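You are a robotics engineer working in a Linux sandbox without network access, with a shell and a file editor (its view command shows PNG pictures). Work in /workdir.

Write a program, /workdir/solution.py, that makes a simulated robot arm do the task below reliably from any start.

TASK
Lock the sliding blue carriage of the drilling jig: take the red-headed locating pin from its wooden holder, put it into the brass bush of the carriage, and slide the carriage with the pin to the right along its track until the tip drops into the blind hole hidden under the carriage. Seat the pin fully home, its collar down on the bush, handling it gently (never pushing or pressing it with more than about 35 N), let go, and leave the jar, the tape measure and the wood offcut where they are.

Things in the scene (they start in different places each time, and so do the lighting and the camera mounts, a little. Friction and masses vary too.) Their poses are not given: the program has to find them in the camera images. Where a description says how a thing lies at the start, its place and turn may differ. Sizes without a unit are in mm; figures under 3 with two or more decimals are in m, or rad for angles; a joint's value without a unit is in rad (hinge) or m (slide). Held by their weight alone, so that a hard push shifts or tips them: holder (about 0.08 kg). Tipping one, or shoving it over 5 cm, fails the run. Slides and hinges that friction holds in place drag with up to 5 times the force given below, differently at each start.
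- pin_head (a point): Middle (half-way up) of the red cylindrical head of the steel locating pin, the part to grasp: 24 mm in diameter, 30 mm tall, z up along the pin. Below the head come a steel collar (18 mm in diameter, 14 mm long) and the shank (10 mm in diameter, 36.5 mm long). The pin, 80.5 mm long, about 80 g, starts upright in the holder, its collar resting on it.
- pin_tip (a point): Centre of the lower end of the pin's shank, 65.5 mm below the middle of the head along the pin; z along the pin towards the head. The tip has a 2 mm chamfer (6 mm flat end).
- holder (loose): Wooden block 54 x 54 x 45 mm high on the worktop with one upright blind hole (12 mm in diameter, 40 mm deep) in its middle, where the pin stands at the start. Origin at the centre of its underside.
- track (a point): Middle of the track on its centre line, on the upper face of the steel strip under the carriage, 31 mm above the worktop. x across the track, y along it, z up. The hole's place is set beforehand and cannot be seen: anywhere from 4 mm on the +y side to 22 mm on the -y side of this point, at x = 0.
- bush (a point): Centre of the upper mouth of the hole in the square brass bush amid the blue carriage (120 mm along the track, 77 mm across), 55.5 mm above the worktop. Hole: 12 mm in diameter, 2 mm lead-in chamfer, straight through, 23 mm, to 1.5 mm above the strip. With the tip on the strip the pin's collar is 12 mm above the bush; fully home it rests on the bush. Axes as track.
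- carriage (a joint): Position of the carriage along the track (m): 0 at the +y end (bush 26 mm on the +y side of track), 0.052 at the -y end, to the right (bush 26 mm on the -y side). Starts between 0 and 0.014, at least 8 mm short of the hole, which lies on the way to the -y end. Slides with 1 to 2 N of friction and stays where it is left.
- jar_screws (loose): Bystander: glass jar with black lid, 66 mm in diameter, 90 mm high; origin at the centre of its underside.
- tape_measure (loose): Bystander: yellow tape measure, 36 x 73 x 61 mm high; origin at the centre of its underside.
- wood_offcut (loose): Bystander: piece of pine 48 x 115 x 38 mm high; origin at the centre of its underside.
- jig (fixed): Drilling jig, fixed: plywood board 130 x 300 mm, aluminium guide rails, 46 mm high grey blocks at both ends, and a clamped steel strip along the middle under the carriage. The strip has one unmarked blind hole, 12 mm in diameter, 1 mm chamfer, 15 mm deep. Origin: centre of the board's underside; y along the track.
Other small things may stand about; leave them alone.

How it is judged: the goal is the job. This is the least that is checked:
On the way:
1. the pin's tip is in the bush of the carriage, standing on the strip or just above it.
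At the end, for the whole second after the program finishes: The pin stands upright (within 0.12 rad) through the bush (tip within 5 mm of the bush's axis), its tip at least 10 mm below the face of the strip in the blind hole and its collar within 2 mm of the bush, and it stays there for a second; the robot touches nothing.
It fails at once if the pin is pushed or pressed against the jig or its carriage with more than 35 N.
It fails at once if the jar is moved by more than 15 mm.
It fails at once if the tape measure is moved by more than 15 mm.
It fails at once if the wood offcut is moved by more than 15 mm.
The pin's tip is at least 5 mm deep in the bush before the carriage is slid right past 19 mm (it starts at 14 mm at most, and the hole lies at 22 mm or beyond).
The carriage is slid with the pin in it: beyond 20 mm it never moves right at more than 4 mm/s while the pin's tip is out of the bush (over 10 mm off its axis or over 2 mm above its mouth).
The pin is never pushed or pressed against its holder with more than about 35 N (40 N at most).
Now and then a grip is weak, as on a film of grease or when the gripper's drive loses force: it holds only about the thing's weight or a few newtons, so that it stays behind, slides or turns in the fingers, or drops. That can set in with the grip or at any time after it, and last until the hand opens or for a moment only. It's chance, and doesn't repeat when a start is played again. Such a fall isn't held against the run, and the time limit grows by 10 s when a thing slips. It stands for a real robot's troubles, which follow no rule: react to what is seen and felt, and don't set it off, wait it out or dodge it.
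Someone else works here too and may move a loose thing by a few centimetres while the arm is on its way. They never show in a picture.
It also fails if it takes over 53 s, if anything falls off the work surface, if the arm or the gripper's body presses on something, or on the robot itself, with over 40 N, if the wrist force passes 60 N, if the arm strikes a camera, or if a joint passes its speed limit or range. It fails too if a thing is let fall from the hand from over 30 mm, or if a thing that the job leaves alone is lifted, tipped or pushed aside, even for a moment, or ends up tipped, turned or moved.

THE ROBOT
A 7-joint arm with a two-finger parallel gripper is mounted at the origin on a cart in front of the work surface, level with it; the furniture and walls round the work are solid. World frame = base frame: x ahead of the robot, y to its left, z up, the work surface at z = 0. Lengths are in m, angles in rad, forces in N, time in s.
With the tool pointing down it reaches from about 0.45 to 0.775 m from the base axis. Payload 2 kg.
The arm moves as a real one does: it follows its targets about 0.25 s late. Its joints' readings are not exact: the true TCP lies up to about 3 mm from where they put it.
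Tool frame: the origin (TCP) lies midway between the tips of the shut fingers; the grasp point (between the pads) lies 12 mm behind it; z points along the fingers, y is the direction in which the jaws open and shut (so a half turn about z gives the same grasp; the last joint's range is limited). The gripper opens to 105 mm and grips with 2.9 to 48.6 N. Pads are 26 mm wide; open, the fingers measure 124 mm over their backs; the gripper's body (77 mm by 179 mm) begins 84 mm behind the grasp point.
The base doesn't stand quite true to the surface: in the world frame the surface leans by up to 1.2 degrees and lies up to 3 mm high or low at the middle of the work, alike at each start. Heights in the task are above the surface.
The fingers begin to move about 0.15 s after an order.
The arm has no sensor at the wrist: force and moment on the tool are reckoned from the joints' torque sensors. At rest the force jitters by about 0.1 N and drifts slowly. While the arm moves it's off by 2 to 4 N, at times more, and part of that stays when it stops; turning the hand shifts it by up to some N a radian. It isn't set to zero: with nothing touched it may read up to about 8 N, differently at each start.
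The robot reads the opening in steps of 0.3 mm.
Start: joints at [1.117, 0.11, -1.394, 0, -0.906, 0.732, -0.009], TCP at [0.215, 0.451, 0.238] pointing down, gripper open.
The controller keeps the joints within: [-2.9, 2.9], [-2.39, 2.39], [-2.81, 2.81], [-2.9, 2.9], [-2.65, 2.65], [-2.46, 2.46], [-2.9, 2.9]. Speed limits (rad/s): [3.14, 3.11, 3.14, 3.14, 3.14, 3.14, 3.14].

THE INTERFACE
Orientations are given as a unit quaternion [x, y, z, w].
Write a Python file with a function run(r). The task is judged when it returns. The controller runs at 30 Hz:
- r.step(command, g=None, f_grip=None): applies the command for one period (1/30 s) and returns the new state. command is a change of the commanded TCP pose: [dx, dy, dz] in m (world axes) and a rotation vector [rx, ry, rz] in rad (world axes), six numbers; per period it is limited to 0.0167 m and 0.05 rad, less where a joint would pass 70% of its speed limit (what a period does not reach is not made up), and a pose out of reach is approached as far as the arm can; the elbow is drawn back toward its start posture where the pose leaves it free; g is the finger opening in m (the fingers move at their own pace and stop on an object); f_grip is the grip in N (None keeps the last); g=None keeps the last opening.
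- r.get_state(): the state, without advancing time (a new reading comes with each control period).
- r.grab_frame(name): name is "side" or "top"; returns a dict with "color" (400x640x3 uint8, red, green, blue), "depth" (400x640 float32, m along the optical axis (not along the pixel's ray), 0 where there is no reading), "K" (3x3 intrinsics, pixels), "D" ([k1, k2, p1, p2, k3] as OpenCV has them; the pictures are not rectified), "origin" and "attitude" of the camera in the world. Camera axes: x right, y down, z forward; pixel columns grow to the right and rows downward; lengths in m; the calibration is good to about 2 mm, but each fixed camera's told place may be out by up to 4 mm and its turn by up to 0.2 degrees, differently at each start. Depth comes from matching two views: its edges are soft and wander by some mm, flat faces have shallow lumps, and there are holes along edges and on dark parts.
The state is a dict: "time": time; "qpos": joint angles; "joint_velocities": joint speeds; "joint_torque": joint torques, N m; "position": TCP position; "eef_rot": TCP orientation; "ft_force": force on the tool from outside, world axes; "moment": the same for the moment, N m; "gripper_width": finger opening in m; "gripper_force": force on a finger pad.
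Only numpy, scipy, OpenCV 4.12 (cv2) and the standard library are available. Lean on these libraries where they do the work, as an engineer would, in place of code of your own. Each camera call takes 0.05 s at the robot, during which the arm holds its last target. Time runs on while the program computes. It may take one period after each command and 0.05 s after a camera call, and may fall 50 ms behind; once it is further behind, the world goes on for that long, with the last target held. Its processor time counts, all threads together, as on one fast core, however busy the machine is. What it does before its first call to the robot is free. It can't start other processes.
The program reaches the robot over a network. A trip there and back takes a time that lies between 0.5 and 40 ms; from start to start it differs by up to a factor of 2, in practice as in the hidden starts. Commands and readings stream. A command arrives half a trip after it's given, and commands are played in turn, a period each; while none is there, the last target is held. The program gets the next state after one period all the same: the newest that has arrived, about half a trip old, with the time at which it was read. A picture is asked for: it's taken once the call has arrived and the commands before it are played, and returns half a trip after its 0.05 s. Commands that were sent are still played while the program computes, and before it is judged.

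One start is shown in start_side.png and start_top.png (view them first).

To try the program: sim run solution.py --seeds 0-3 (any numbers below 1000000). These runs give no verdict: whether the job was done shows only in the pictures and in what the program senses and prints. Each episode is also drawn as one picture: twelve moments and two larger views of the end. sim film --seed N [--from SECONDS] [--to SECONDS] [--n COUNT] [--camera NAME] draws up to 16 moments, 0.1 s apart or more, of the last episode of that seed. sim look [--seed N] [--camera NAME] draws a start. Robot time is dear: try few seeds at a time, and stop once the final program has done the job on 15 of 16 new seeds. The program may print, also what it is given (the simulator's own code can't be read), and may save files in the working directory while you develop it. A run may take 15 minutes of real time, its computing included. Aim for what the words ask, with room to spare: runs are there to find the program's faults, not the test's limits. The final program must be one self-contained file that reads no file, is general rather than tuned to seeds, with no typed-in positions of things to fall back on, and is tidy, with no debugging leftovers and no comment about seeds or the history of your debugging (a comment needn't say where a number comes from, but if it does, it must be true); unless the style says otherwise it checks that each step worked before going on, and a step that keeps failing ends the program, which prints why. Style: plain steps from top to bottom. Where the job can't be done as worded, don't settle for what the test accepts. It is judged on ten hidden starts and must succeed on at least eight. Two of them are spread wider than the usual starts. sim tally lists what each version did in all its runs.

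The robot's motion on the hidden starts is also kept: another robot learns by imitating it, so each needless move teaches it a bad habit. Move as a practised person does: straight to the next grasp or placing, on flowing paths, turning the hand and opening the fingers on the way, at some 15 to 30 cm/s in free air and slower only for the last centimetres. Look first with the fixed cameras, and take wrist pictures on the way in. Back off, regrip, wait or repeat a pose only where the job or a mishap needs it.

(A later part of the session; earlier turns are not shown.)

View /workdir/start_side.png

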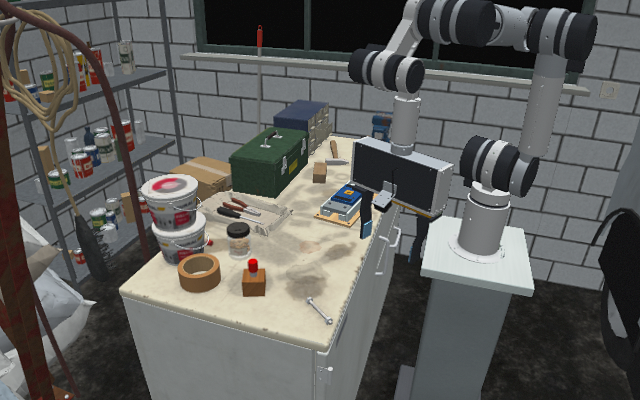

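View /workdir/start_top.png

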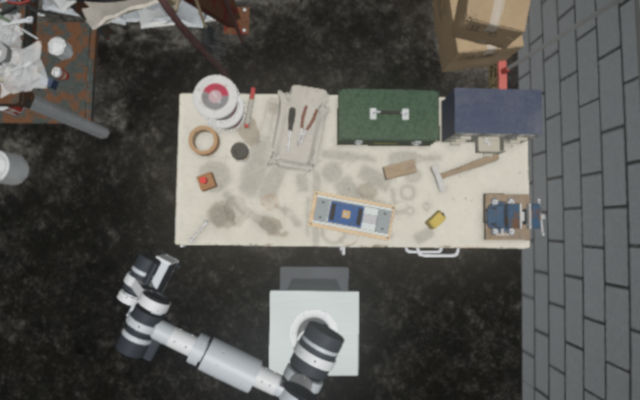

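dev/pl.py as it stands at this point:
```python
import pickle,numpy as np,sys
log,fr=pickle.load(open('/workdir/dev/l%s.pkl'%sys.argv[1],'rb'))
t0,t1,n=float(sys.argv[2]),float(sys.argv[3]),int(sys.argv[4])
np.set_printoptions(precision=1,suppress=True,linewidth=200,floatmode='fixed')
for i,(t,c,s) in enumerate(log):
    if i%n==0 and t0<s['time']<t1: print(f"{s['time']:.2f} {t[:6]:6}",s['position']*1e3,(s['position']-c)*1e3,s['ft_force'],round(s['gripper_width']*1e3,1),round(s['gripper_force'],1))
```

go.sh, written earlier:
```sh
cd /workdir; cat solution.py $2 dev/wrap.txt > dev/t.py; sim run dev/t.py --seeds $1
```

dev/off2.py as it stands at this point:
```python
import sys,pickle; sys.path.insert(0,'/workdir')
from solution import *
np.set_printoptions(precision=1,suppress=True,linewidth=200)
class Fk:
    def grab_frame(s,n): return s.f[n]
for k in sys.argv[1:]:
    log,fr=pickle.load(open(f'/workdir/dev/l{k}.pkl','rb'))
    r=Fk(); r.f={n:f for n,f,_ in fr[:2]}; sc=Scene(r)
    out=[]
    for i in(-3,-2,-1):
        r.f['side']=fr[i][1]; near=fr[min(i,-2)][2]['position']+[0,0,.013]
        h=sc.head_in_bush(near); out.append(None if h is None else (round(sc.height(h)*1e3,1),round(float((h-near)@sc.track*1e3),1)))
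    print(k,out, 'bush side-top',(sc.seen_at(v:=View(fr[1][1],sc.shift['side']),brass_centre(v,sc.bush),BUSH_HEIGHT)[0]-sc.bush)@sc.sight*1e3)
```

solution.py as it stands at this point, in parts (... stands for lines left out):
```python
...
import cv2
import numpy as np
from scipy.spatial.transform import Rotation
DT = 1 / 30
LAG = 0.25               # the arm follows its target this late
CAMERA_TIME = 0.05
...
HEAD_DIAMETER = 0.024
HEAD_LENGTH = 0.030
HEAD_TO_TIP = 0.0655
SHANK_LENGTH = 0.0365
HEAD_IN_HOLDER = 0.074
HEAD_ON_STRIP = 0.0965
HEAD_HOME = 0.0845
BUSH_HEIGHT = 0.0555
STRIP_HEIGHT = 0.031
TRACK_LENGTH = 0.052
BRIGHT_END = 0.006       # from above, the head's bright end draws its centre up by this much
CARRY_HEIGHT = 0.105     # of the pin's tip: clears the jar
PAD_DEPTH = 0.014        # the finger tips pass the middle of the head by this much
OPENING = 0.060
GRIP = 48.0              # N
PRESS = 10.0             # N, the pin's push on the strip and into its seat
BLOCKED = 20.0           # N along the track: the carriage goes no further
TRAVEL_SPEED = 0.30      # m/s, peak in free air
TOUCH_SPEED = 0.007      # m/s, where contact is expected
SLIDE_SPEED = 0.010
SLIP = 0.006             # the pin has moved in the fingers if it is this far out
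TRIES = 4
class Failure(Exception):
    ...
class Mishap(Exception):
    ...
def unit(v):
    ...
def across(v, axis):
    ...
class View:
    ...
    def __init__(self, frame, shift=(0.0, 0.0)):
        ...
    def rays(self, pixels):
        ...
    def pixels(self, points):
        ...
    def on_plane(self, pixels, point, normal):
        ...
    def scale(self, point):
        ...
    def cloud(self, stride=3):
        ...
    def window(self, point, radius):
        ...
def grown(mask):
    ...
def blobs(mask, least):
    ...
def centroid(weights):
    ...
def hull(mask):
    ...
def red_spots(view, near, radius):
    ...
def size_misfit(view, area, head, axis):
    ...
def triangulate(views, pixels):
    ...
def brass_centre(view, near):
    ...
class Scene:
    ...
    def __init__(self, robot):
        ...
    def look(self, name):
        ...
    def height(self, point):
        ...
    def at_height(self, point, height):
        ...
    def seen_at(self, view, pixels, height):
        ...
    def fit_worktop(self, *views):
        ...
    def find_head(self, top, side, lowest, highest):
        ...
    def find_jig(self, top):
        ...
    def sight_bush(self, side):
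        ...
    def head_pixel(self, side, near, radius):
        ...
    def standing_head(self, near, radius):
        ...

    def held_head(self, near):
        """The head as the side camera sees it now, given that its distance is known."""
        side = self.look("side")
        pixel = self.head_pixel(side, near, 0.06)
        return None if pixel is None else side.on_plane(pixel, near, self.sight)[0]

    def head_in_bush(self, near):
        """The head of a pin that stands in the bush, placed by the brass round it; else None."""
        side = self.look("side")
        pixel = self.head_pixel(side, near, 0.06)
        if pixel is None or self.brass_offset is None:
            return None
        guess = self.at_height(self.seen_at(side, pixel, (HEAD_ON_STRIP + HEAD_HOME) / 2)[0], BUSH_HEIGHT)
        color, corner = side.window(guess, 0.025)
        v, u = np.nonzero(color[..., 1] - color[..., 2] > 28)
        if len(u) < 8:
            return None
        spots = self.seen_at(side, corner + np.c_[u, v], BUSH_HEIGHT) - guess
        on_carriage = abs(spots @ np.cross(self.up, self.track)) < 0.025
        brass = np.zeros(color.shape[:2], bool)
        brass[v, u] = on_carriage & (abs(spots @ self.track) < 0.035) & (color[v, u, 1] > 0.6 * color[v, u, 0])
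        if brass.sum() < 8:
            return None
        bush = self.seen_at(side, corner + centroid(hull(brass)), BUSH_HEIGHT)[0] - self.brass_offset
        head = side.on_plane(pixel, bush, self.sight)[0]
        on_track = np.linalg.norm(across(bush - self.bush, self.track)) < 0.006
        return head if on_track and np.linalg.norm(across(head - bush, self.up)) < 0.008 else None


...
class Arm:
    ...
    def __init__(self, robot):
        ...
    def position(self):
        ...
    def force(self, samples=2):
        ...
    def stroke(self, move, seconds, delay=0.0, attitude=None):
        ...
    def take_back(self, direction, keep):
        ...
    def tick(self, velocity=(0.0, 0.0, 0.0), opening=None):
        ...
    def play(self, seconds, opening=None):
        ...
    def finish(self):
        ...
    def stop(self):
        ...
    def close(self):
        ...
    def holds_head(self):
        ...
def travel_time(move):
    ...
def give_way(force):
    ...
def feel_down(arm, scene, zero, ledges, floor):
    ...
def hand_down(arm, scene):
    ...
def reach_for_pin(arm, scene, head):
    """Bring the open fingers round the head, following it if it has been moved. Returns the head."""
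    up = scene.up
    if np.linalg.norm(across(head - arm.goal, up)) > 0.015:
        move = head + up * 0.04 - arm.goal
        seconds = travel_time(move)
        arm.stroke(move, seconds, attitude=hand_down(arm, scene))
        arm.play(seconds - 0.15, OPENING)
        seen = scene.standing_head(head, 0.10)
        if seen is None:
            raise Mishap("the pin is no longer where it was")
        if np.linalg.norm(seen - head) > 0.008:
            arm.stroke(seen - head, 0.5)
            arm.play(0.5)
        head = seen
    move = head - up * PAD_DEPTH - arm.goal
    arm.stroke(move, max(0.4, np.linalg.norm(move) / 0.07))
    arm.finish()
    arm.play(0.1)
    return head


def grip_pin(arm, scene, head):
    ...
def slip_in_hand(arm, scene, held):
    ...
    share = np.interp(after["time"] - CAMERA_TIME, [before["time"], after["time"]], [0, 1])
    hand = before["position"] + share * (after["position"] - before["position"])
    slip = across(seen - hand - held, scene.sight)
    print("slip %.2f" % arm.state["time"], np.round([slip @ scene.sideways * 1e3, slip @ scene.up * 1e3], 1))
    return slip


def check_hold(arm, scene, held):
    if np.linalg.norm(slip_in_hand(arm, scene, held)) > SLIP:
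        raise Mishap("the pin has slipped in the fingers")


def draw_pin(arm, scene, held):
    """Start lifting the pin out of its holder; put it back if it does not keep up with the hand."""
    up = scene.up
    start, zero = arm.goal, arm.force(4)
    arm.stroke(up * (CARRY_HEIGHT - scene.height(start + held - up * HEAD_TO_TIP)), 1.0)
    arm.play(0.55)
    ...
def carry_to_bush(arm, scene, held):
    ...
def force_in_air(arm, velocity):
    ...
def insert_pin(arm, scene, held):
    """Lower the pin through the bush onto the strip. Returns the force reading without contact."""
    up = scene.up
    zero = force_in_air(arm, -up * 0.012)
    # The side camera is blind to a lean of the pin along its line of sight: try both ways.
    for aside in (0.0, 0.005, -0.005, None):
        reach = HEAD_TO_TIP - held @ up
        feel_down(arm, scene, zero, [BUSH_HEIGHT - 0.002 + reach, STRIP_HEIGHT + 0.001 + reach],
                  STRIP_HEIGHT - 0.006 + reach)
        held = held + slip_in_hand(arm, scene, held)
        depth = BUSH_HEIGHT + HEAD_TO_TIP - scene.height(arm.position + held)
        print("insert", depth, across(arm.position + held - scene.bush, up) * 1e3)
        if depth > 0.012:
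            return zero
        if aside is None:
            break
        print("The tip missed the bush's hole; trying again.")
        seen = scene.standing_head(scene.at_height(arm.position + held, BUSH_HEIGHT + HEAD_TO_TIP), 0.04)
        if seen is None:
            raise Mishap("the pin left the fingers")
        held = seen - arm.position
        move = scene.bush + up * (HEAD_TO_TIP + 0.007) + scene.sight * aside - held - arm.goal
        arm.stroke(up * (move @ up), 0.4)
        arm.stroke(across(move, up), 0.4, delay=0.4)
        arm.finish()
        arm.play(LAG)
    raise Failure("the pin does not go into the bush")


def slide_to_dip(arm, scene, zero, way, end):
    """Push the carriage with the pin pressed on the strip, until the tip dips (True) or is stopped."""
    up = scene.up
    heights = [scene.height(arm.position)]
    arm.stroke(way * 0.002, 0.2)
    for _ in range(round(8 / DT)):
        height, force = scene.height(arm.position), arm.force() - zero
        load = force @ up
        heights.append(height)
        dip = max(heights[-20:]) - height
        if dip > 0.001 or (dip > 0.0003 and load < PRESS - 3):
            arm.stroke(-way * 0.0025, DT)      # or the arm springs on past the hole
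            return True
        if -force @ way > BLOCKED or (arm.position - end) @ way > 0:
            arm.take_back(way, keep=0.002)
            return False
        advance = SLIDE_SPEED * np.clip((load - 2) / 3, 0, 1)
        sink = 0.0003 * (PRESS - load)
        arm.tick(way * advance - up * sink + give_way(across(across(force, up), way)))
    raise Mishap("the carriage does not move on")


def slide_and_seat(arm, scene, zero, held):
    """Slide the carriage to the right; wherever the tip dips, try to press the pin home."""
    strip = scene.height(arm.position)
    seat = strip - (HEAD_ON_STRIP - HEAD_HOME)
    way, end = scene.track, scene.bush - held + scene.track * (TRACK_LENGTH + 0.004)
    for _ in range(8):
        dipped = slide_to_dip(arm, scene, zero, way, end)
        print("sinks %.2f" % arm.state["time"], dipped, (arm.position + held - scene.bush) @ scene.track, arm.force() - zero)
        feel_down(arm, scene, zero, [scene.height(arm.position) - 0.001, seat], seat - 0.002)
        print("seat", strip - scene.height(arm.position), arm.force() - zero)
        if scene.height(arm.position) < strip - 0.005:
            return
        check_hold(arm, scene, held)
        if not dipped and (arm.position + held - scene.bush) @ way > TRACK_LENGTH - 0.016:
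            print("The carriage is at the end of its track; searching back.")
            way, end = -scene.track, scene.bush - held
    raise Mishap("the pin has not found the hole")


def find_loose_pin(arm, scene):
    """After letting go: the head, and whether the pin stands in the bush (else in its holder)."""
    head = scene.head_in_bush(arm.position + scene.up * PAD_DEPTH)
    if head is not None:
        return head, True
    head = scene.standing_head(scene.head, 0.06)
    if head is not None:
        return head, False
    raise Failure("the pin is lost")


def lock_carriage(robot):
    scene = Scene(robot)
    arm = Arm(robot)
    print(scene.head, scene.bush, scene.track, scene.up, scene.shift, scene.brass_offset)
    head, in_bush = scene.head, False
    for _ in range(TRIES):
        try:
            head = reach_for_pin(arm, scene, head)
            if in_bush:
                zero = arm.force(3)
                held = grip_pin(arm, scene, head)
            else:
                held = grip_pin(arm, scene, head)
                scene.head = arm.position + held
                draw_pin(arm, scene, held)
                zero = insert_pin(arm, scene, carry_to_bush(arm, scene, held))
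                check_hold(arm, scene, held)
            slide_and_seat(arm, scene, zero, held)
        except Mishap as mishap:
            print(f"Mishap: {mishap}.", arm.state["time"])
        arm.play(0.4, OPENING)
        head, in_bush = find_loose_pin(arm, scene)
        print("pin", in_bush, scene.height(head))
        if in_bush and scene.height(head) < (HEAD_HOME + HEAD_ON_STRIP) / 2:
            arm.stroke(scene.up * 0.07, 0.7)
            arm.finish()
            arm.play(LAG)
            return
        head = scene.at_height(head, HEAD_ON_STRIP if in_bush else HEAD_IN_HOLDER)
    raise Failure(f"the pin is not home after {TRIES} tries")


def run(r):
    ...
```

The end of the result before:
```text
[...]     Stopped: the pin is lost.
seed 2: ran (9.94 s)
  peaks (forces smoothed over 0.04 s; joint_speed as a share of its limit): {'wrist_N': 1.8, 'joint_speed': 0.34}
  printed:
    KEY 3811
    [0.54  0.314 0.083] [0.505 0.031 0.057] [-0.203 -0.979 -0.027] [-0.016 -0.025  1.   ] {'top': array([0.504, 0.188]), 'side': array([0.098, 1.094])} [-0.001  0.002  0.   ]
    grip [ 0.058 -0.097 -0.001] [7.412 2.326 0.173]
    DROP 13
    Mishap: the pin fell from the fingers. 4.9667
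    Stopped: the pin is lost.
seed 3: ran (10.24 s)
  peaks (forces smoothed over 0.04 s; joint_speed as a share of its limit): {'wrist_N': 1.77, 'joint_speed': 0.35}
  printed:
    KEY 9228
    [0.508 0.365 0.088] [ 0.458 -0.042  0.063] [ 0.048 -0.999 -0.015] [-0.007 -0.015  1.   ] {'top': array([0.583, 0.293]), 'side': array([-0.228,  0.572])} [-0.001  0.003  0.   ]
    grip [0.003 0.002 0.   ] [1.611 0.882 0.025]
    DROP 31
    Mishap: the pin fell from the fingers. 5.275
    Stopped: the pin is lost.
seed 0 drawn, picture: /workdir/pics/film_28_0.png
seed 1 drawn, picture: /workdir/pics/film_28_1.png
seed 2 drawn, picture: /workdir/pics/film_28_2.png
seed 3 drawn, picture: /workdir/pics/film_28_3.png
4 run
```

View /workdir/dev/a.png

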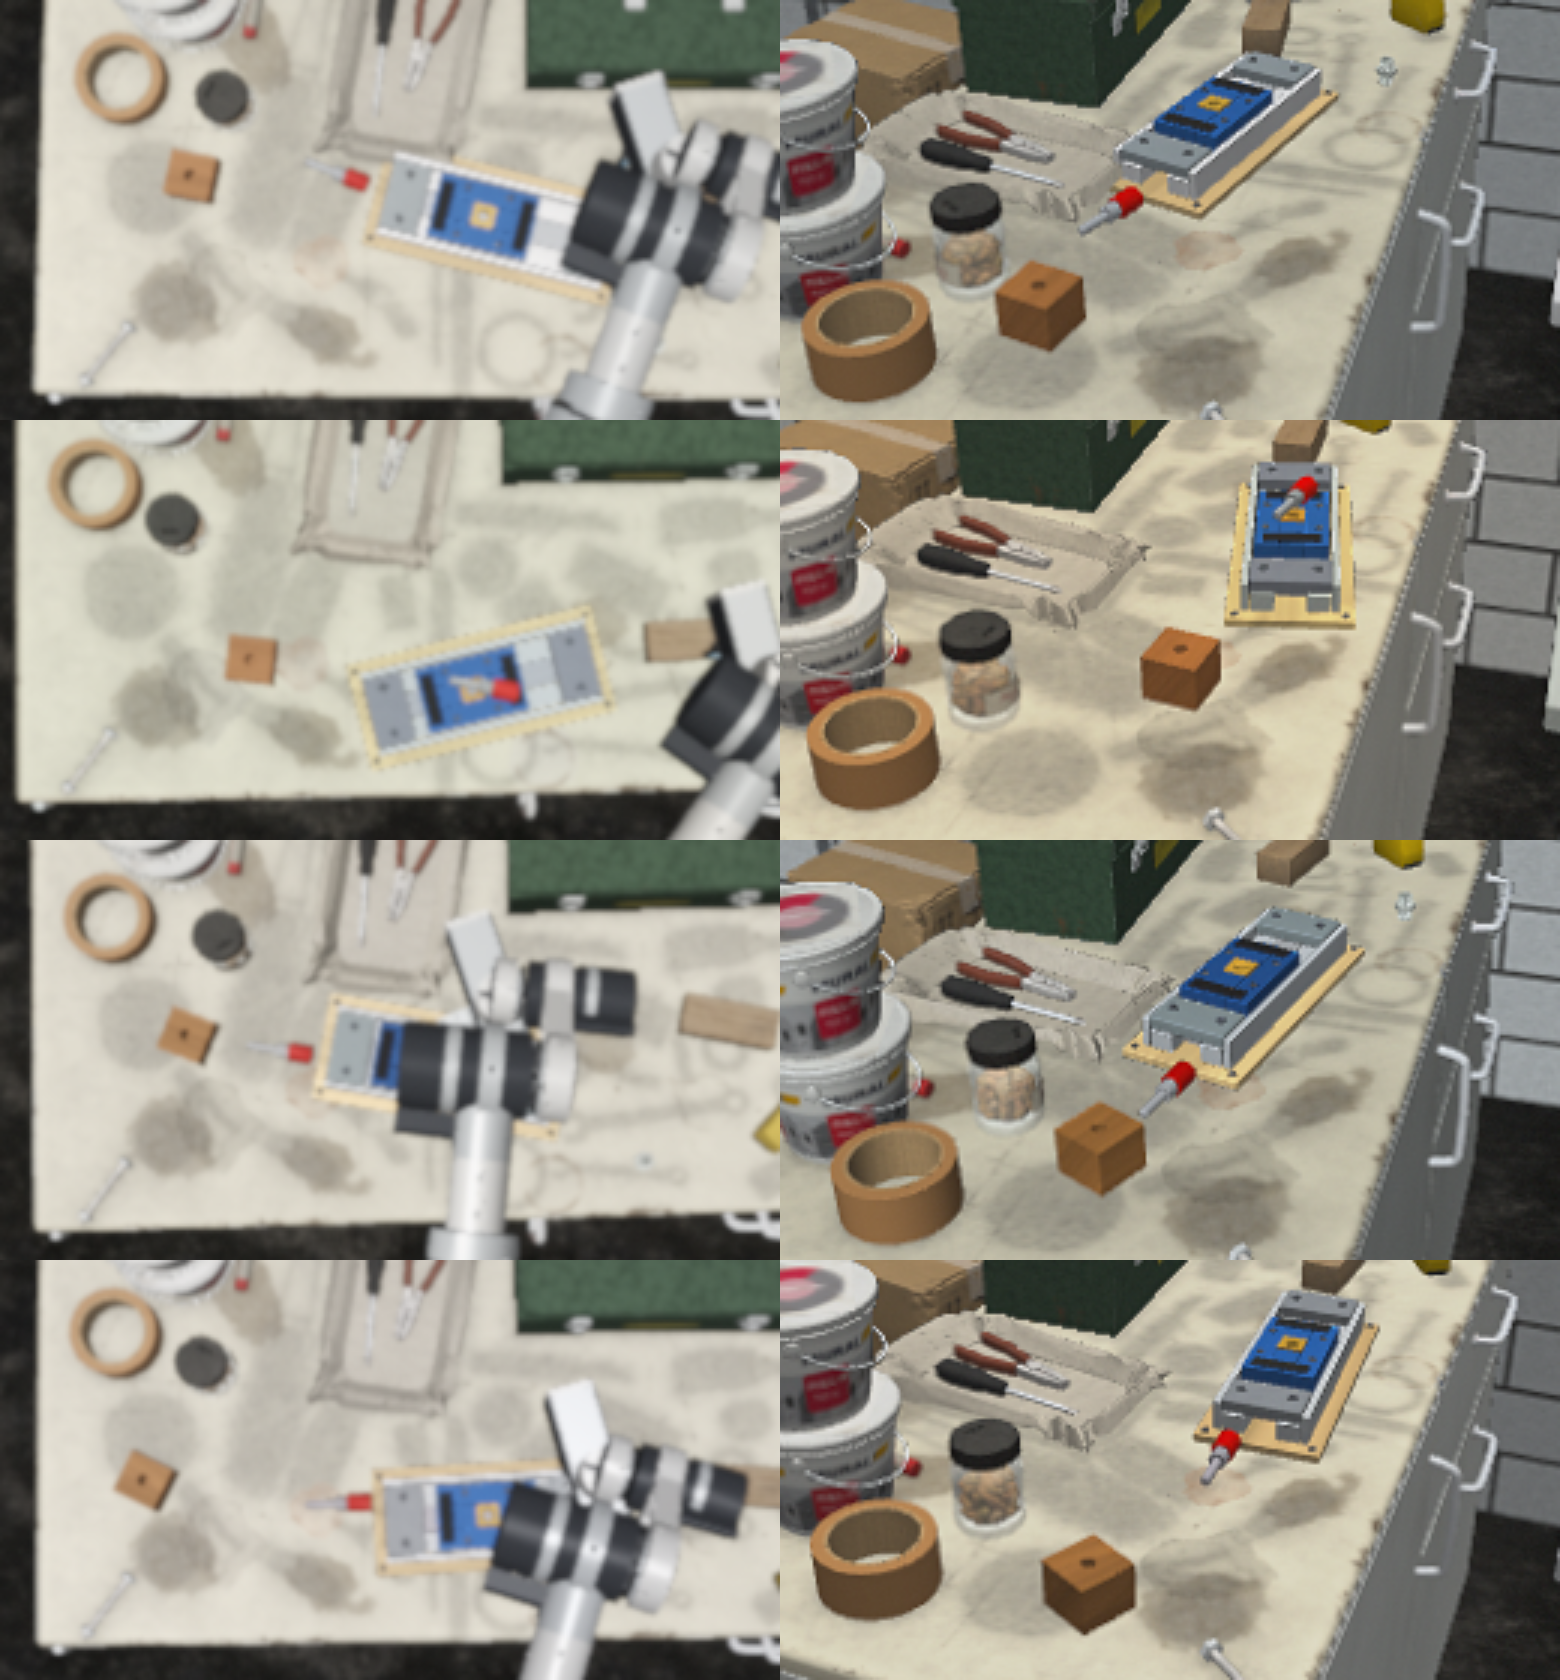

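```bash
cd /workdir; python3 - <<'E'
s=open('solution.py').read()
s=s.replace('''        move = head + up * 0.04 - arm.goal
        seconds''','''        rise = (head - arm.goal) @ up + 0.04
        if rise > 0:
            arm.stroke(up * rise, 0.5)
            arm.play(0.5)
        move = head + up * 0.04 - arm.goal
        seconds''')
s=s.replace('''        feel_down(arm, scene, zero, [BUSH_HEIGHT - 0.002 + reach, STRIP_HEIGHT + 0.001 + reach],
                  STRIP_HEIGHT - 0.006 + reach)''','''        rests = feel_down(arm, scene, zero, [BUSH_HEIGHT - 0.002 + reach, STRIP_HEIGHT + 0.001 + reach],
                          STRIP_HEIGHT - 0.008 + reach)''')
s=s.replace('''        if depth > 0.012:
            return zero
''','''        if depth > 0.012:
            if not rests:
                raise Mishap("the pin slides in the fingers when pressed")
            return zero, held
''')
s=s.replace('''"""Lower the pin through the bush onto the strip. Returns the force reading without contact."""''','''"""Lower the pin through the bush onto the strip.

    Returns the force reading without contact, and the head's place in the hand.
    """''')
s=s.replace('''def check_hold(arm, scene, held):
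    if np.linalg.norm(slip_in_hand(arm, scene, held)) > SLIP:
        raise Mishap("the pin has slipped in the fingers")


''','')
s=s.replace('''        check_hold(arm, scene, held)
        if not dipped''','''        if np.linalg.norm(slip_in_hand(arm, scene, held)) > SLIP / 2:
            raise Mishap("the pin has slipped in the fingers")
        if not dipped''')
s=s.replace('''                held = grip_pin(arm, scene, head)
                scene.head = arm.position + held
                draw_pin(arm, scene, held)
                zero = insert_pin(arm, scene, carry_to_bush(arm, scene, held))
                check_hold(arm, scene, held)
''','''                gripped = grip_pin(arm, scene, head)
                scene.head = arm.position + gripped
                draw_pin(arm, scene, gripped)
                held = carry_to_bush(arm, scene, gripped)
                zero, held = insert_pin(arm, scene, held)
                if abs((held - gripped) @ scene.up) > SLIP:
                    raise Mishap("the pin slipped on the way")
''')
s=s.replace('''    head = scene.standing_head(scene.head, 0.06)
    if head is not None:
        return head, False
    raise Failure("the pin is lost")
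''','''    head = scene.head_in_holder()
    if head is not None:
        return head, False
    raise Failure("the pin stands neither in the bush nor in its holder, and a fallen pin is not picked up")
''')
s=s.replace('''    def head_in_bush(self''','''    def head_in_holder(self):
        """The head of a pin that stands in its holder, by colour and by depth; else None."""
        side = self.look("side")
        pixel = self.head_pixel(side, self.head, 0.10)
        if pixel is None:
            return None
        head = self.seen_at(side, pixel, HEAD_IN_HOLDER)[0]
        u, v = np.round(pixel).astype(int)
        depths = side.depth[v - 2:v + 3, u - 2:u + 3]
        expected = (head - side.origin) @ side.axes[:, 2] - HEAD_DIAMETER / 2
        print("depth", np.median(depths[depths > 0]) - expected)
        if depths.any() and abs(np.median(depths[depths > 0]) - expected) > 0.03:
            return None
        return head

    def head_in_bush(self''')
open('solution.py','w').write(s)
E
cat > dev/inj.txt <<'E'
CUT=45
_S=Scene.__init__
def inject(s,g,f):
    if not hasattr(s,'mode'):
        s.mode={'2255':'grease','3468':'stay','3811':'partial','9228':'miss','7624':'moved','9823':'greaseslide'}[KEY]; print('MODE',s.mode); s.over=False
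    cnt=lambda name:sum(1 for l in s.log if l[0]==name)
    if g==OPENING and cnt('draw_pin'): s.over=True; s.spoof=0
    if s.over: return g,f
    if s.mode=='grease' and cnt('draw_pin'): s.spoof=1; return g,2.9
    if s.mode=='greaseslide' and cnt('slide_to_dip')>35: s.spoof=1; return g,4.
    if s.mode=='stay' and cnt('draw_pin'): return .0255,f
    if s.mode=='partial':
        n=cnt('draw_pin')
        if 3<=n<8: return .0255,f
        if n==8: return 0.,f
    return g,f
def _init(self,robot):
    global KEY
    KEY='%04d'%(abs(robot.get_state()['ft_force'][0])*1e5%10000)
    _S(self,robot)
    if KEY=='9228': self.bush=self.bush-self.sight*.008; self.brass_offset=self.brass_offset+self.sight*.008
    if KEY=='7624': self.head=self.head+[.025,-.03,0]
Scene.__init__=_init
E
sh dev/go.sh 0-5 dev/inj.txt
```

```text
seed 0: ran (31.49 s)
  peaks (forces smoothed over 0.04 s; joint_speed as a share of its limit): {'wrist_N': 22.99, 'joint_speed': 0.33}
  printed:
    KEY 2255
    [0.569 0.318 0.084] [ 0.525 -0.024  0.058] [-0.242 -0.97  -0.021] [-0.002 -0.021  1.   ] {'top': array([ 0.392, -0.334]), 'side': array([1.3  , 2.312])} [-0.     0.001  0.   ]
    MODE grease
    grip [-0.01  -0.022 -0.   ] [4.764 1.595 0.044]
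    slip 4.09 [-0.  -0.3]
    slip 6.29 [-0.8  0.9]
    slip 10.22 [-0.   0.8]
    insert 0.02410629996978038 [0.676 0.161 0.005]
    sinks 10.89 True 0.0006845324958833389 [ 1.004 -0.333  8.773]
    seat 0.0012661926958714154 [ 1.572 -0.134  6.369]
    slip 11.12 [-0.   1.3]
    sinks 11.53 True 0.002843395070833024 [ 1.24  -0.001  6.737]
    seat 0.0018987291851408072 [1.881 0.848 7.159]
    slip 11.79 [-0.3  1.9]
    sinks 12.22 True 0.0054249956452286485 [2.62 1.57 6.67]
    seat 0.0026036177467904376 [1.852 3.41  7.559]
    slip 12.46 [-0.3  2.4]
    sinks 13.65 True 0.015453178063289379 [2.643 2.798 7.061]
    seat 0.003649621712178988 [4.207 2.901 6.861]
    slip 13.85 [0.1 3. ]
    Mishap: the pin has slipped in the fingers. 13.85
    pin True 0.10015389683296676
    grip [ -48.599 -359.831   14.832] [3.494 1.072 0.031]
    sinks 18.98 True 0.033212877732021966 [2.162 2.157 6.94 ]
    seat 0.0012242516036418682 [0.594 2.503 6.257]
    slip 20.32 [0.1 0. ]
    sinks 20.68 True 0.034449943601709866 [1.473 2.661 6.809]
    seat 0.0018819252899915928 [0.801 3.289 7.479]
    slip 20.95 [ 0.  -0.1]
    sinks 22.48 False 0.042816484215882966 [ 2.972 19.61  12.44 ]
    seat 0.002838250279645571 [ 2.211 17.064 11.808]
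    slip 22.68 [-0.  -0.1]
    The carriage is at the end of its track; searching back.
    sinks 25.68 True 0.03451029078182299 [ -1.982 -11.294   3.949]
    seat 0.004993969613934779 [-1.682 -1.091  8.213]
    slip 26.65 [-0.3 -0.2]
    sinks 27.25 True 0.036782110245456454 [-0.954 -1.521  6.902]
    seat 0.00939830003532112 [ 0.217 -0.928  9.027]
    pin True 0.08647829531028164
    The pin is home and the carriage is locked.
seed 1: ran (20.16 s)
  peaks (forces smoothed over 0.04 s; joint_speed as a share of its limit): {'wrist_N': 24.55, 'joint_speed': 0.36}
  printed:
    KEY 3468
    [0.473 0.227 0.081] [ 0.431 -0.031  0.057] [ 0.223 -0.975 -0.019] [ 0.   -0.02  1.  ] {'top': array([-0.005, -0.04 ]), 'side': array([-0.005, -1.83 ])} [-0.001  0.005  0.   ]
    MODE stay
    grip [ 0.022 -0.021 -0.   ] [ 0.417 -0.185 -0.004]
    slip 3.89 [  0.  -18.2]
    slip 4.22 [ -2.1 -50.1]
    Mishap: the pin slipped while it was drawn. 4.225
    depth 0.015365829954996357
    pin False 0.07400000000000004
    grip [-1.569 -0.284 -0.006] [0.466 0.115 0.002]
    slip 6.78 [ 0.3 -0.2]
    slip 8.52 [-1.  -1.2]
    slip 12.68 [-0.2  0.3]
    insert 0.026051950175297572 [0.032 0.041 0.001]
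    sinks 15.08 True 0.015443001385632154 [-1.481  7.029  6.351]
    seat 0.012022916540870385 [-0.167  1.467 11.828]
    pin True 0.08390310670227516
    The pin is home and the carriage is locked.
seed 2: ran (23.57 s, 0.08 s of it while the program computed)
  peaks (forces smoothed over 0.04 s; joint_speed as a share of its limit): {'wrist_N': 19.79, 'joint_speed': 0.34}
  printed:
    KEY 3811
    [0.54  0.314 0.083] [0.505 0.031 0.057] [-0.203 -0.979 -0.027] [-0.016 -0.025  1.   ] {'top': array([0.504, 0.188]), 'side': array([0.098, 1.094])} [-0.001  0.002  0.   ]
    MODE partial
    grip [ 0.058 -0.097 -0.001] [7.412 2.326 0.173]
    slip 3.97 [ 0.1 -6.1]
    slip 4.30 [-0.  -5.4]
    Mishap: the pin slipped while it was drawn. 7.8
    depth 0.006047085681682329
    pin False 0.074
    grip [0.443 1.303 0.039] [6.787 2.441 0.166]
    slip 9.93 [-0.1 -1.7]
    slip 11.84 [-0.9 -0.6]
    slip 15.61 [ 0.2 -0.1]
    insert 0.023842847181158713 [0.461 0.381 0.017]
    sinks 17.98 True 0.0163265379126387 [-0.184  2.99   4.356]
    seat 0.011875686566813731 [-2.826 -2.681  9.017]
    pin True 0.0857400514256026
    The pin is home and the carriage is locked.
seed 3: ran (23.67 s)
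  peaks (forces smoothed over 0.04 s; joint_speed as a share of its limit): {'wrist_N': 21.15, 'joint_speed': 0.35}
  printed:
    KEY 9228
    [0.508 0.365 0.088] [ 0.456 -0.034  0.063] [ 0.048 -0.999 -0.015] [-0.007 -0.015  1.   ] {'top': array([0.583, 0.293]), 'side': array([-0.228,  0.572])} [ 0.001 -0.005 -0.   ]
    MODE miss
    grip [0.003 0.002 0.   ] [1.611 0.882 0.025]
    slip 3.67 [ 0.4 -0.6]
    slip 6.14 [-2.5  2.3]
    slip 8.18 [0. 2.]
    insert 0.0006483154266450908 [ 0.299 -0.299 -0.003]
    The tip missed the bush's hole; trying again.
    slip 10.47 [0.1 0.1]
    insert -0.00011384162439981305 [0.584 0.664 0.014]
    The tip missed the bush's hole; trying again.
    slip 15.34 [-0.2 -0.4]
    insert 0.02464222657264506 [ 2.249 -6.301 -0.082]
    sinks 17.87 True 0.027115780890476445 [3.706 7.607 5.577]
    seat 0.012107411631612705 [-2.034  5.454 14.939]
    pin True 0.0898112230883218
    The pin is home and the carriage is locked.
seed 4: ran (32.89 s, 0.05 s of it while the program computed)
  peaks (forces smoothed over 0.04 s; joint_speed as a share of its limit): {'wrist_N': 22.07, 'joint_speed': 0.33}
  printed:
    KEY 7624
    [0.558 0.39  0.083] [0.54  0.014 0.055] [-0.207 -0.978 -0.023] [-0.006 -0.022  1.   ] {'top': array([-0.029,  0.021]), 'side': array([-0.181, -2.263])} [-0.003  0.008  0.   ]
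    MODE moved
    grip [-25.302  30.56    0.519] [1.976 0.047 0.013]
    slip 4.42 [ 0.1 -0.2]
    slip 6.92 [-0.5 -3.6]
    slip 11.43 [-0.1 -0.1]
    insert 0.027556128427644086 [0.182 0.176 0.005]
    sinks 14.96 True 0.026383304847535444 [1.589 3.896 6.682]
    seat 0.0006886612834782063 [ 0.141  4.705 14.643]
    slip 16.12 [-0.1 -0.1]
    sinks 19.16 False 0.054291676785516135 [ 9.135 18.929  4.438]
    seat 0.00042964473962094074 [ 1.082  6.063 14.386]
    slip 19.89 [ 0.1 -1. ]
    The carriage is at the end of its track; searching back.
    sinks 21.73 True 0.038597082453594236 [ 1.101 -3.792  6.753]
    seat 0.0016213948253510774 [-0.242 -5.451  8.719]
    slip 22.59 [-0.2 -0.6]
    sinks 26.27 False -8.601016366248834e-05 [ 2.606 -7.733  8.607]
    seat 0.0013371849704509747 [ 1.352 -7.306  7.292]
    slip 26.47 [0.1 0.7]
    sinks 26.47 False -0.0012549621806178938 [ 1.352 -7.306  7.292]
    seat 0.0013781492936080914 [-4.165 -5.511 12.875]
    slip 27.03 [-0.2  0.7]
    sinks 27.03 False -0.0013712803957431489 [-4.165 -5.511 12.875]
    seat 0.0013658534489952717 [-3.938 -5.368 13.869]
    slip 27.30 [-0.2  0.7]
    sinks 27.30 False -0.001381501761003592 [-3.938 -5.368 13.869]
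    seat 0.001368587176653599 [-4.114 -5.458 13.831]
    slip 27.57 [-0.2  0.7]
    sinks 27.57 False -0.0013571498821759041 [-4.114 -5.458 13.831]
    seat 0.0013758826517893535 [-4.116 -5.405 13.987]
    slip 27.83 [-0.1  0.7]
    Mishap: the pin has not found the hole. 27.8333
    pin True 0.09063007304819515
    Mishap: the pin was moved as the hand came down. 28.8667
    pin True 0.09081613733184209
    Mishap: the pin was moved as the hand came down. 29.9
    pin True 0.09082572279998885
    Mishap: the pin was moved as the hand came down. 30.9333
    pin True 0.09087022069191432
    Stopped: the pin is not home after 4 tries.
seed 5: ran (32.91 s, 0.05 s of it while the program computed)
  peaks (forces smoothed over 0.04 s; joint_speed as a share of its limit): {'wrist_N': 26.36, 'joint_speed': 0.36}
  printed:
    KEY 9823
    [0.496 0.193 0.077] [ 0.516 -0.022  0.054] [-0.108 -0.994 -0.022] [-0.012 -0.02   1.   ] {'top': array([ 0.017, -0.129]), 'side': array([ 0.183, -1.243])} [-0.002  0.006  0.   ]
    MODE greaseslide
    grip [-0.01  -0.006 -0.   ] [1.884 0.079 0.024]
    slip 4.14 [0.3 0.1]
    slip 5.65 [-0.6  0.1]
    slip 9.60 [ 0.  -1.2]
    insert 0.02620578084313624 [0.287 0.23  0.008]
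    sinks 10.97 True 0.005644900636079671 [0.564 1.889 6.054]
    seat 0.0021753943551236637 [2.978 1.903 9.623]
    slip 11.81 [0.1 0.9]
    sinks 12.42 True 0.013537016109920783 [4.411 4.712 8.697]
    seat 0.003923134924711039 [ 1.747  3.709 10.234]
    slip 12.82 [-0.1  2.3]
    sinks 17.43 False 0.05623217192620835 [3.17  8.082 7.04 ]
    seat 0.007743974944341231 [-0.163 -0.283  9.254]
    pin True 0.09676366836499922
    grip [  13.069 -259.112   17.373] [ 1.249 -0.04   0.014]
    sinks 21.95 False 0.04788704869328291 [ 4.312 19.794 17.475]
    seat 0.0008548388379151783 [ 2.517 21.011 14.595]
    slip 22.15 [-0.2  0.1]
    The carriage is at the end of its track; searching back.
    sinks 26.43 True 0.021368901416737553 [ 0.88  -4.852  4.46 ]
    seat 0.0026268011627441634 [-2.868 -5.373  7.142]
    slip 27.43 [-0.2  0.2]
    sinks 28.37 True 0.012565050328836494 [ -5.359 -10.59    5.137]
    seat 0.011940146343674934 [-2.977  4.597 12.163]
    pin True 0.0849580502570094
    The pin is home and the carriage is locked.
seed 0 drawn, picture: /workdir/pics/film_34_0.png
seed 1 drawn, picture: /workdir/pics/film_34_1.png
seed 2 drawn, picture: /workdir/pics/film_34_2.png
seed 3 drawn, picture: /workdir/pics/film_34_3.png
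seed 4 drawn, picture: /workdir/pics/film_34_4.png
seed 5 drawn, picture: /workdir/pics/film_34_5.png
6 run
```

```bash
cd /workdir; python3 dev/pl.py 7624 14.4 17 2; echo;python3 dev/pl.py 7624 20.6 24.5 3; echo; python3 dev/pl.py 2255 18.4 22.6 3; sed -i 's/centroid(hull(brass)), BUSH_HEIGHT)\[0\] - self.brass_offset/centroid(hull(brass)), BUSH_HEIGHT)[0]/' solution.py; cat > dev/off2.py <<'E'
import sys,pickle; sys.path.insert(0,'/workdir')
from solution import *
class Fk:
    def grab_frame(s,n): return s.f[n]
for k in sys.argv[1:]:
    log,fr=pickle.load(open(f'/workdir/dev/l{k}.pkl','rb'))
    r=Fk(); r.f={n:f for n,f,_ in fr[:2]}; sc=Scene(r)
    out=[]
    for n,f,s in fr[7:-1]:
        r.f['side']=f; near=s['position']+[0,0,.013]
        h=sc.head_in_bush(near); out.append('-' if h is None else '%.1f'%(sc.height(h)*1e3))
    print(k,*out)
E
python3 dev/off2.py 2255 3468 3811 9228 8954 7494 7624 9823 2915
```

```text
14.43 slide_ [535.2  -7.6  83.3] [ 3.3 10.3 -1.4] [1.5 5.8 8.0] 23.1 48.0
14.49 slide_ [535.1  -8.3  83.3] [ 3.3 10.2 -1.4] [1.1 6.6 7.7] 23.1 48.0
14.56 slide_ [534.9  -8.9  83.3] [ 3.3 10.2 -1.4] [1.7 5.8 8.3] 23.1 48.0
14.62 slide_ [534.8  -9.6  83.2] [ 3.3 10.2 -1.4] [1.5 5.8 8.7] 23.1 48.0
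14.69 slide_ [534.6 -10.3  83.2] [ 3.3 10.2 -1.5] [1.6 5.4 7.9] 23.1 48.0
14.76 slide_ [534.4 -11.0  83.2] [ 3.2 10.1 -1.5] [1.6 4.4 7.8] 23.1 48.0
14.82 slide_ [534.3 -11.7  83.1] [ 3.2 10.1 -1.5] [1.2 4.0 7.9] 23.1 48.0
14.89 slide_ [534.1 -12.4  83.0] [ 3.2 10.0 -1.6] [0.8 3.9 6.8] 23.1 48.0
14.96 slide_ [533.9 -13.2  82.8] [ 3.1  9.9 -1.8] [1.8 1.7 2.3] 23.1 48.0
15.03 feel_d [533.6 -14.1  82.4] [ 2.2  6.3 -1.9] [2.2 0.8 1.5] 23.1 48.0
15.09 feel_d [533.3 -15.4  82.4] [ 1.8  4.9 -1.1] [ 2.8 -0.4 -2.8] 23.1 48.0
15.16 feel_d [533.0 -16.4  82.5] [ 1.4  3.9 -0.5] [ 3.8  0.6 -4.8] 23.1 48.0
15.22 feel_d [532.7 -16.9  82.8] [0.9 3.2 0.2] [ 3.8  1.5 -4.7] 23.1 48.0
15.29 feel_d [532.6 -17.3  83.0] [0.5 2.7 0.9] [ 4.0  1.3 -5.5] 23.1 48.0
15.36 feel_d [532.5 -17.7  83.1] [0.2 2.1 1.4] [ 3.8  1.5 -5.1] 23.1 48.0
15.43 feel_d [532.3 -18.4  83.0] [-0.2  1.1  1.8] [ 2.9  2.0 -3.8] 23.1 48.0
15.49 feel_d [532.3 -18.7  83.0] [-0.4  0.6  2.3] [ 3.2  2.4 -4.0] 23.1 48.0
15.56 feel_d [532.3 -18.9  83.1] [-0.6  0.2  2.7] [ 3.1  1.9 -3.3] 23.1 48.0
15.62 feel_d [532.3 -19.1  83.0] [-0.8 -0.2  3.2] [ 1.9  2.7 -2.6] 23.1 48.0
15.69 feel_d [532.4 -19.2  83.0] [-0.8 -0.5  3.7] [ 1.2  2.6 -1.6] 23.1 48.0
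15.76 feel_d [532.4 -19.3  83.0] [-0.9 -0.9  4.1] [ 1.3  3.0 -1.1] 23.1 48.0
15.82 feel_d [532.4 -19.4  83.0] [-0.9 -1.2  4.5] [0.0 2.7 1.2] 23.1 48.0
15.89 feel_d [532.5 -19.4  82.7] [-0.8 -1.4  0.9] [0.2 2.6 9.9] 23.1 48.0
15.96 feel_d [532.6 -19.4  82.4] [-0.7 -1.7  0.5] [ 0.2  3.2 13.7] 23.1 48.0
16.02 feel_d [532.6 -19.4  82.4] [-0.7 -2.0  0.3] [ 0.1  3.0 12.6] 23.1 48.0
16.09 feel_d [532.6 -19.4  82.4] [-0.7 -2.4  0.1] [ 0.3  3.1 12.4] 23.1 48.0
16.23 slide_ [532.6 -19.4  82.4] [-0.7 -2.1  0.0] [-0.4  3.4 12.4] 23.1 48.0
16.29 slide_ [532.6 -19.4  82.4] [-0.3 -0.6 -0.0] [-0.7  2.6 12.1] 23.1 48.0
16.36 slide_ [532.6 -19.4  82.4] [-0.1  0.9 -0.1] [-0.6  2.8 12.1] 23.1 48.0
16.43 slide_ [532.6 -19.4  82.4] [ 0.1  1.7 -0.1] [-0.6  2.6 12.1] 23.1 48.0
16.49 slide_ [532.6 -19.4  82.4] [ 0.3  2.4 -0.2] [-0.4  2.6 12.1] 23.1 48.0
16.56 slide_ [532.6 -19.4  82.4] [ 0.4  3.0 -0.3] [-0.5  3.2 11.8] 23.1 48.0
16.62 slide_ [532.6 -19.4  82.4] [ 0.6  3.7 -0.3] [-0.1  3.2 11.7] 23.1 48.0
16.69 slide_ [532.6 -19.7  82.4] [ 0.7  4.1 -0.4] [ 0.1  4.4 12.5] 23.1 48.0
16.76 slide_ [532.6 -20.2  82.4] [ 0.8  4.2 -0.5] [ 0.8  5.7 11.7] 23.1 48.0
16.82 slide_ [532.6 -20.7  82.4] [ 1.0  4.4 -0.5] [-0.1  5.7 13.5] 23.1 48.0
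16.89 slide_ [532.5 -21.3  82.5] [ 1.1  4.4 -0.6] [-1.6  5.4 15.5] 23.1 48.0
16.96 slide_ [532.5 -21.9  82.5] [ 1.2  4.5 -0.7] [-1.6  6.2 17.9] 23.1 48.0

20.69 slide_ [531.7 -35.9  82.4] [ -2.0 -10.3   0.5] [-0.2 -6.4  6.9] 23.1 47.9
20.79 slide_ [531.9 -34.9  82.5] [ -2.0 -10.2   0.5] [-1.2 -7.1  6.9] 23.1 47.9
20.89 slide_ [532.1 -33.9  82.5] [ -2.0 -10.2   0.5] [-1.0 -7.4  7.6] 23.1 47.9
20.99 slide_ [532.3 -33.0  82.5] [ -2.0 -10.3   0.5] [-1.9 -6.6  7.6] 23.1 47.9
21.09 slide_ [532.5 -32.0  82.5] [ -2.0 -10.3   0.5] [-2.9 -6.7  8.1] 23.1 47.9
21.19 slide_ [532.7 -31.0  82.5] [ -2.1 -10.3   0.5] [-2.4 -7.0  8.3] 23.1 47.9
21.29 slide_ [532.9 -30.0  82.5] [ -2.1 -10.3   0.5] [-2.5 -7.8  8.3] 23.1 47.9
21.39 slide_ [533.1 -29.1  82.6] [ -2.1 -10.3   0.5] [-1.9 -7.0  7.5] 23.1 47.9
21.49 slide_ [533.4 -28.1  82.6] [ -2.1 -10.3   0.5] [-1.0 -6.5  7.2] 23.1 47.9
21.59 slide_ [533.6 -27.1  82.6] [ -2.1 -10.2   0.4] [-1.3 -5.9  7.3] 23.1 47.9
21.69 slide_ [533.7 -26.0  82.3] [ -2.1 -10.2   0.2] [ 1.1 -4.7  4.4] 23.1 47.9
21.79 feel_d [534.0 -24.3  82.2] [-1.4 -6.1  0.2] [ 1.7 -6.2  4.0] 23.1 47.9
21.89 feel_d [534.5 -22.3  82.2] [-1.1 -3.7  0.5] [ 1.0 -5.8  2.6] 23.1 47.9
21.99 feel_d [534.7 -21.6  82.2] [-0.9 -2.7  0.9] [ 1.3 -6.0  2.8] 23.1 47.9
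22.09 feel_d [535.0 -20.3  82.2] [-0.7 -1.1  1.1] [ 1.7 -6.2  2.9] 23.1 47.9
22.19 feel_d [535.1 -20.0  82.0] [-0.8 -0.3  1.1] [ 0.8 -6.8  4.2] 23.1 47.9
22.29 feel_d [535.2 -19.9  81.8] [-0.9  0.3  1.2] [ 0.9 -6.8  5.0] 23.1 47.9
22.39 feel_d [535.2 -19.9  81.7] [-0.9  0.8  1.1] [ 0.6 -6.6  5.6] 23.1 47.9
22.49 feel_d [535.3 -20.0  81.6] [-0.9  1.3  1.1] [ 0.0 -6.7  6.2] 23.1 47.9
22.59 feel_d [535.3 -19.9  81.5] [-0.9  1.8  1.1] [-0.1 -7.1  6.5] 23.1 47.9
22.77 slide_ [535.3 -20.0  81.4] [-1.3 -0.2  1.0] [-0.4 -6.8  7.1] 23.1 47.9
22.87 slide_ [535.3 -20.0  81.4] [-1.6 -2.2  1.0] [-0.5 -7.0  7.0] 23.1 47.9
22.97 slide_ [535.4 -20.0  81.3] [-1.8 -3.1  0.9] [-0.3 -7.0  7.3] 23.1 47.9
23.07 slide_ [535.4 -19.9  81.3] [-2.0 -4.1  0.9] [-0.7 -7.6  8.2] 23.1 47.9
23.17 slide_ [535.4 -19.3  81.3] [-2.2 -4.4  0.8] [ -2.5 -10.3   8.8] 23.1 47.9
23.27 slide_ [535.4 -18.6  81.4] [-2.4 -4.7  0.8] [ -3.5 -13.0  10.7] 23.1 47.9
23.37 slide_ [535.4 -17.8  81.4] [-2.6 -4.9  0.7] [ -4.5 -14.9  10.1] 23.1 47.9
23.47 slide_ [535.5 -17.0  81.5] [-2.7 -5.0  0.7] [ -4.7 -15.3  10.7] 23.1 48.0
23.57 slide_ [535.6 -16.1  81.6] [-2.8 -5.2  0.7] [ -4.3 -15.1  10.8] 23.1 48.0
23.67 slide_ [535.6 -15.2  81.6] [-3.1 -5.2  0.6] [ -5.5 -16.4   9.0] 23.1 48.0
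23.77 slide_ [535.6 -14.2  81.7] [-3.2 -5.1  0.6] [ -5.3 -15.1   9.6] 23.1 48.0
23.87 slide_ [535.5 -13.2  81.7] [-3.5 -5.1  0.5] [ -6.0 -14.6  10.5] 23.1 48.0
23.97 slide_ [535.5 -12.2  81.7] [-3.7 -5.1  0.4] [ -6.8 -13.6  10.2] 23.1 48.0
24.07 slide_ [535.4 -11.2  81.7] [-3.6 -5.2  0.3] [ -7.1 -15.1  10.8] 23.1 48.0
24.17 slide_ [535.3 -10.2  81.7] [-3.6 -5.2  0.2] [ -7.7 -14.8  10.7] 23.1 48.0
24.27 slide_ [535.1  -9.1  81.7] [-3.5 -5.2  0.1] [ -7.3 -14.8  10.5] 23.1 48.0
24.37 slide_ [535.0  -8.0  81.7] [-3.4 -5.2 -0.1] [ -8.4 -13.2  10.1] 23.4 48.0
24.47 slide_ [534.9  -7.0  81.7] [-3.1 -5.2 -0.2] [ -8.5 -13.3   9.4] 23.4 48.0

18.48 slide_ [521.6 -54.7  85.0] [ 3.2  3.2 -1.1] [-3.3  5.0  9.1] 23.4 47.3
18.58 slide_ [521.4 -55.7  85.0] [ 3.1  3.2 -1.1] [-3.3  5.1  9.1] 23.4 47.3
18.68 slide_ [521.0 -56.7  85.0] [ 3.1  3.2 -1.2] [-4.7  5.6  8.1] 23.4 47.3
18.78 slide_ [520.7 -57.8  84.9] [ 3.0  3.1 -1.3] [-4.5  5.2  6.6] 23.4 47.3
18.88 slide_ [520.4 -58.8  84.7] [ 2.9  3.0 -1.4] [-3.2  3.7  5.6] 23.4 47.3
18.98 slide_ [520.0 -59.8  84.5] [ 2.7  3.0 -1.5] [-2.9  3.2  3.9] 23.4 47.3
19.08 feel_d [519.6 -60.8  84.2] [ 1.7 -0.5 -1.7] [-2.8  2.9  2.6] 23.4 47.3
19.18 feel_d [519.5 -61.0  84.1] [ 1.5 -0.7 -1.6] [-2.8  3.4  3.1] 23.4 47.3
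19.28 feel_d [519.5 -60.9  84.1] [ 1.3 -0.9 -1.4] [-2.9  3.6  3.0] 23.4 47.3
19.38 feel_d [519.5 -60.9  84.1] [ 1.2 -1.1 -1.2] [-2.8  3.8  3.0] 23.4 47.3
19.48 feel_d [519.5 -60.9  84.1] [ 1.1 -1.2 -1.0] [-2.7  3.8  2.5] 23.4 47.3
19.58 feel_d [519.5 -61.0  84.1] [ 1.0 -1.4 -0.7] [-2.6  3.7  2.8] 23.4 47.3
19.68 feel_d [519.5 -60.9  84.1] [ 0.8 -1.6 -0.5] [-2.8  3.7  3.0] 23.4 47.3
19.78 feel_d [519.5 -61.0  84.0] [ 0.8 -1.7 -0.3] [-3.1  3.7  3.2] 23.4 47.3
19.88 feel_d [519.5 -61.0  84.1] [ 0.7 -1.8 -0.1] [-3.5  3.7  3.1] 23.4 47.3
19.98 feel_d [519.5 -61.0  84.0] [ 0.7 -1.9  0.1] [-3.6  3.5  3.2] 23.4 47.3
20.08 feel_d [519.5 -61.0  84.1] [ 0.6 -2.0  0.3] [-3.6  3.9  3.2] 23.4 47.3
20.18 feel_d [519.6 -61.0  84.0] [ 0.6 -2.2  0.5] [-3.9  3.8  3.3] 23.4 47.3
20.28 feel_d [519.6 -61.0  84.0] [ 0.6 -2.3  0.7] [-4.4  3.5  3.4] 23.4 47.3
20.45 slide_ [519.6 -61.0  84.0] [ 0.9 -1.2  0.8] [-4.3  3.5  3.4] 23.4 47.4
20.55 slide_ [519.6 -61.0  84.0] [1.5 1.1 1.0] [-4.4  3.4  3.3] 23.4 47.4
20.65 slide_ [519.5 -61.0  83.8] [1.7 2.2 0.9] [-3.4  3.8  3.9] 23.4 47.3
20.75 feel_d [519.4 -61.0  83.6] [1.0 0.0 0.7] [-3.5  4.3  5.2] 23.4 47.3
20.85 feel_d [519.3 -61.3  83.4] [ 0.8 -0.5  0.7] [-4.0  4.0  4.8] 23.4 47.3
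20.95 feel_d [519.3 -61.4  83.4] [ 0.8 -0.7  0.8] [-3.9  4.3  4.7] 23.4 47.3
21.12 slide_ [519.3 -61.4  83.4] [1.3 1.2 0.9] [-4.2  4.3  4.5] 23.4 47.3
21.22 slide_ [519.3 -61.3  83.4] [1.7 3.2 1.1] [-3.8  4.0  4.8] 23.4 47.3
21.32 slide_ [519.2 -61.7  83.3] [1.9 3.8 1.1] [-5.0  5.9  4.4] 23.4 47.3
21.42 slide_ [518.9 -62.9  82.9] [1.8 3.5 0.8] [-3.7  5.3  5.4] 23.4 47.3
21.52 slide_ [518.6 -64.1  82.8] [1.8 3.4 0.7] [-4.0  7.1  5.0] 23.4 47.3
21.62 slide_ [518.6 -64.9  82.7] [2.0 3.5 0.8] [-3.6  9.1  5.3] 23.4 47.3
21.72 slide_ [518.5 -65.5  82.7] [2.2 3.9 0.8] [-3.0 11.5  6.0] 23.4 47.2
21.82 slide_ [518.4 -66.2  82.6] [2.2 4.1 0.8] [-2.3 13.4  7.6] 23.1 47.4
21.92 slide_ [518.3 -66.5  82.6] [2.4 4.8 0.8] [-2.7 13.8  9.0] 23.1 47.4
22.02 slide_ [518.2 -67.1  82.5] [2.6 5.2 0.7] [-3.4 14.2  9.2] 23.1 47.6
22.12 slide_ [518.2 -67.5  82.4] [2.8 5.8 0.5] [-2.8 16.0 10.4] 23.1 47.6
22.22 slide_ [518.1 -68.0  82.4] [2.9 6.2 0.4] [-2.4 17.9 10.1] 23.1 47.7
22.32 slide_ [518.0 -68.4  82.3] [3.1 6.8 0.3] [-2.4 18.1  9.9] 23.1 47.8
22.42 slide_ [517.9 -69.0  82.3] [3.3 7.2 0.2] [-2.1 20.0 10.2] 23.1 47.9
22.52 feel_d [517.9 -69.3  82.3] [2.1 2.2 0.0] [-1.8 21.6 10.3] 23.1 47.9
2255 98.4 98.5 99.6 100.4 101.3 100.6 102.0 100.7 100.8 99.7 99.2 100.0 96.5 87.0
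3468 - - - - - - 97.7 86.6
3811 - - - - - - 97.9 86.9
9228 - - - - 96.9 87.2
8954 97.0 97.0 86.2
7494 98.3 98.2 86.6
7624 97.4 98.2 100.9 99.0 93.6 93.5 93.5 93.5 93.5 95.0 95.2 95.2 95.2 95.2 95.2 95.2
9823 98.2 101.1 100.9 99.7 99.8 99.9 101.4 97.2 88.0
2915 97.4 97.3 87.2
```

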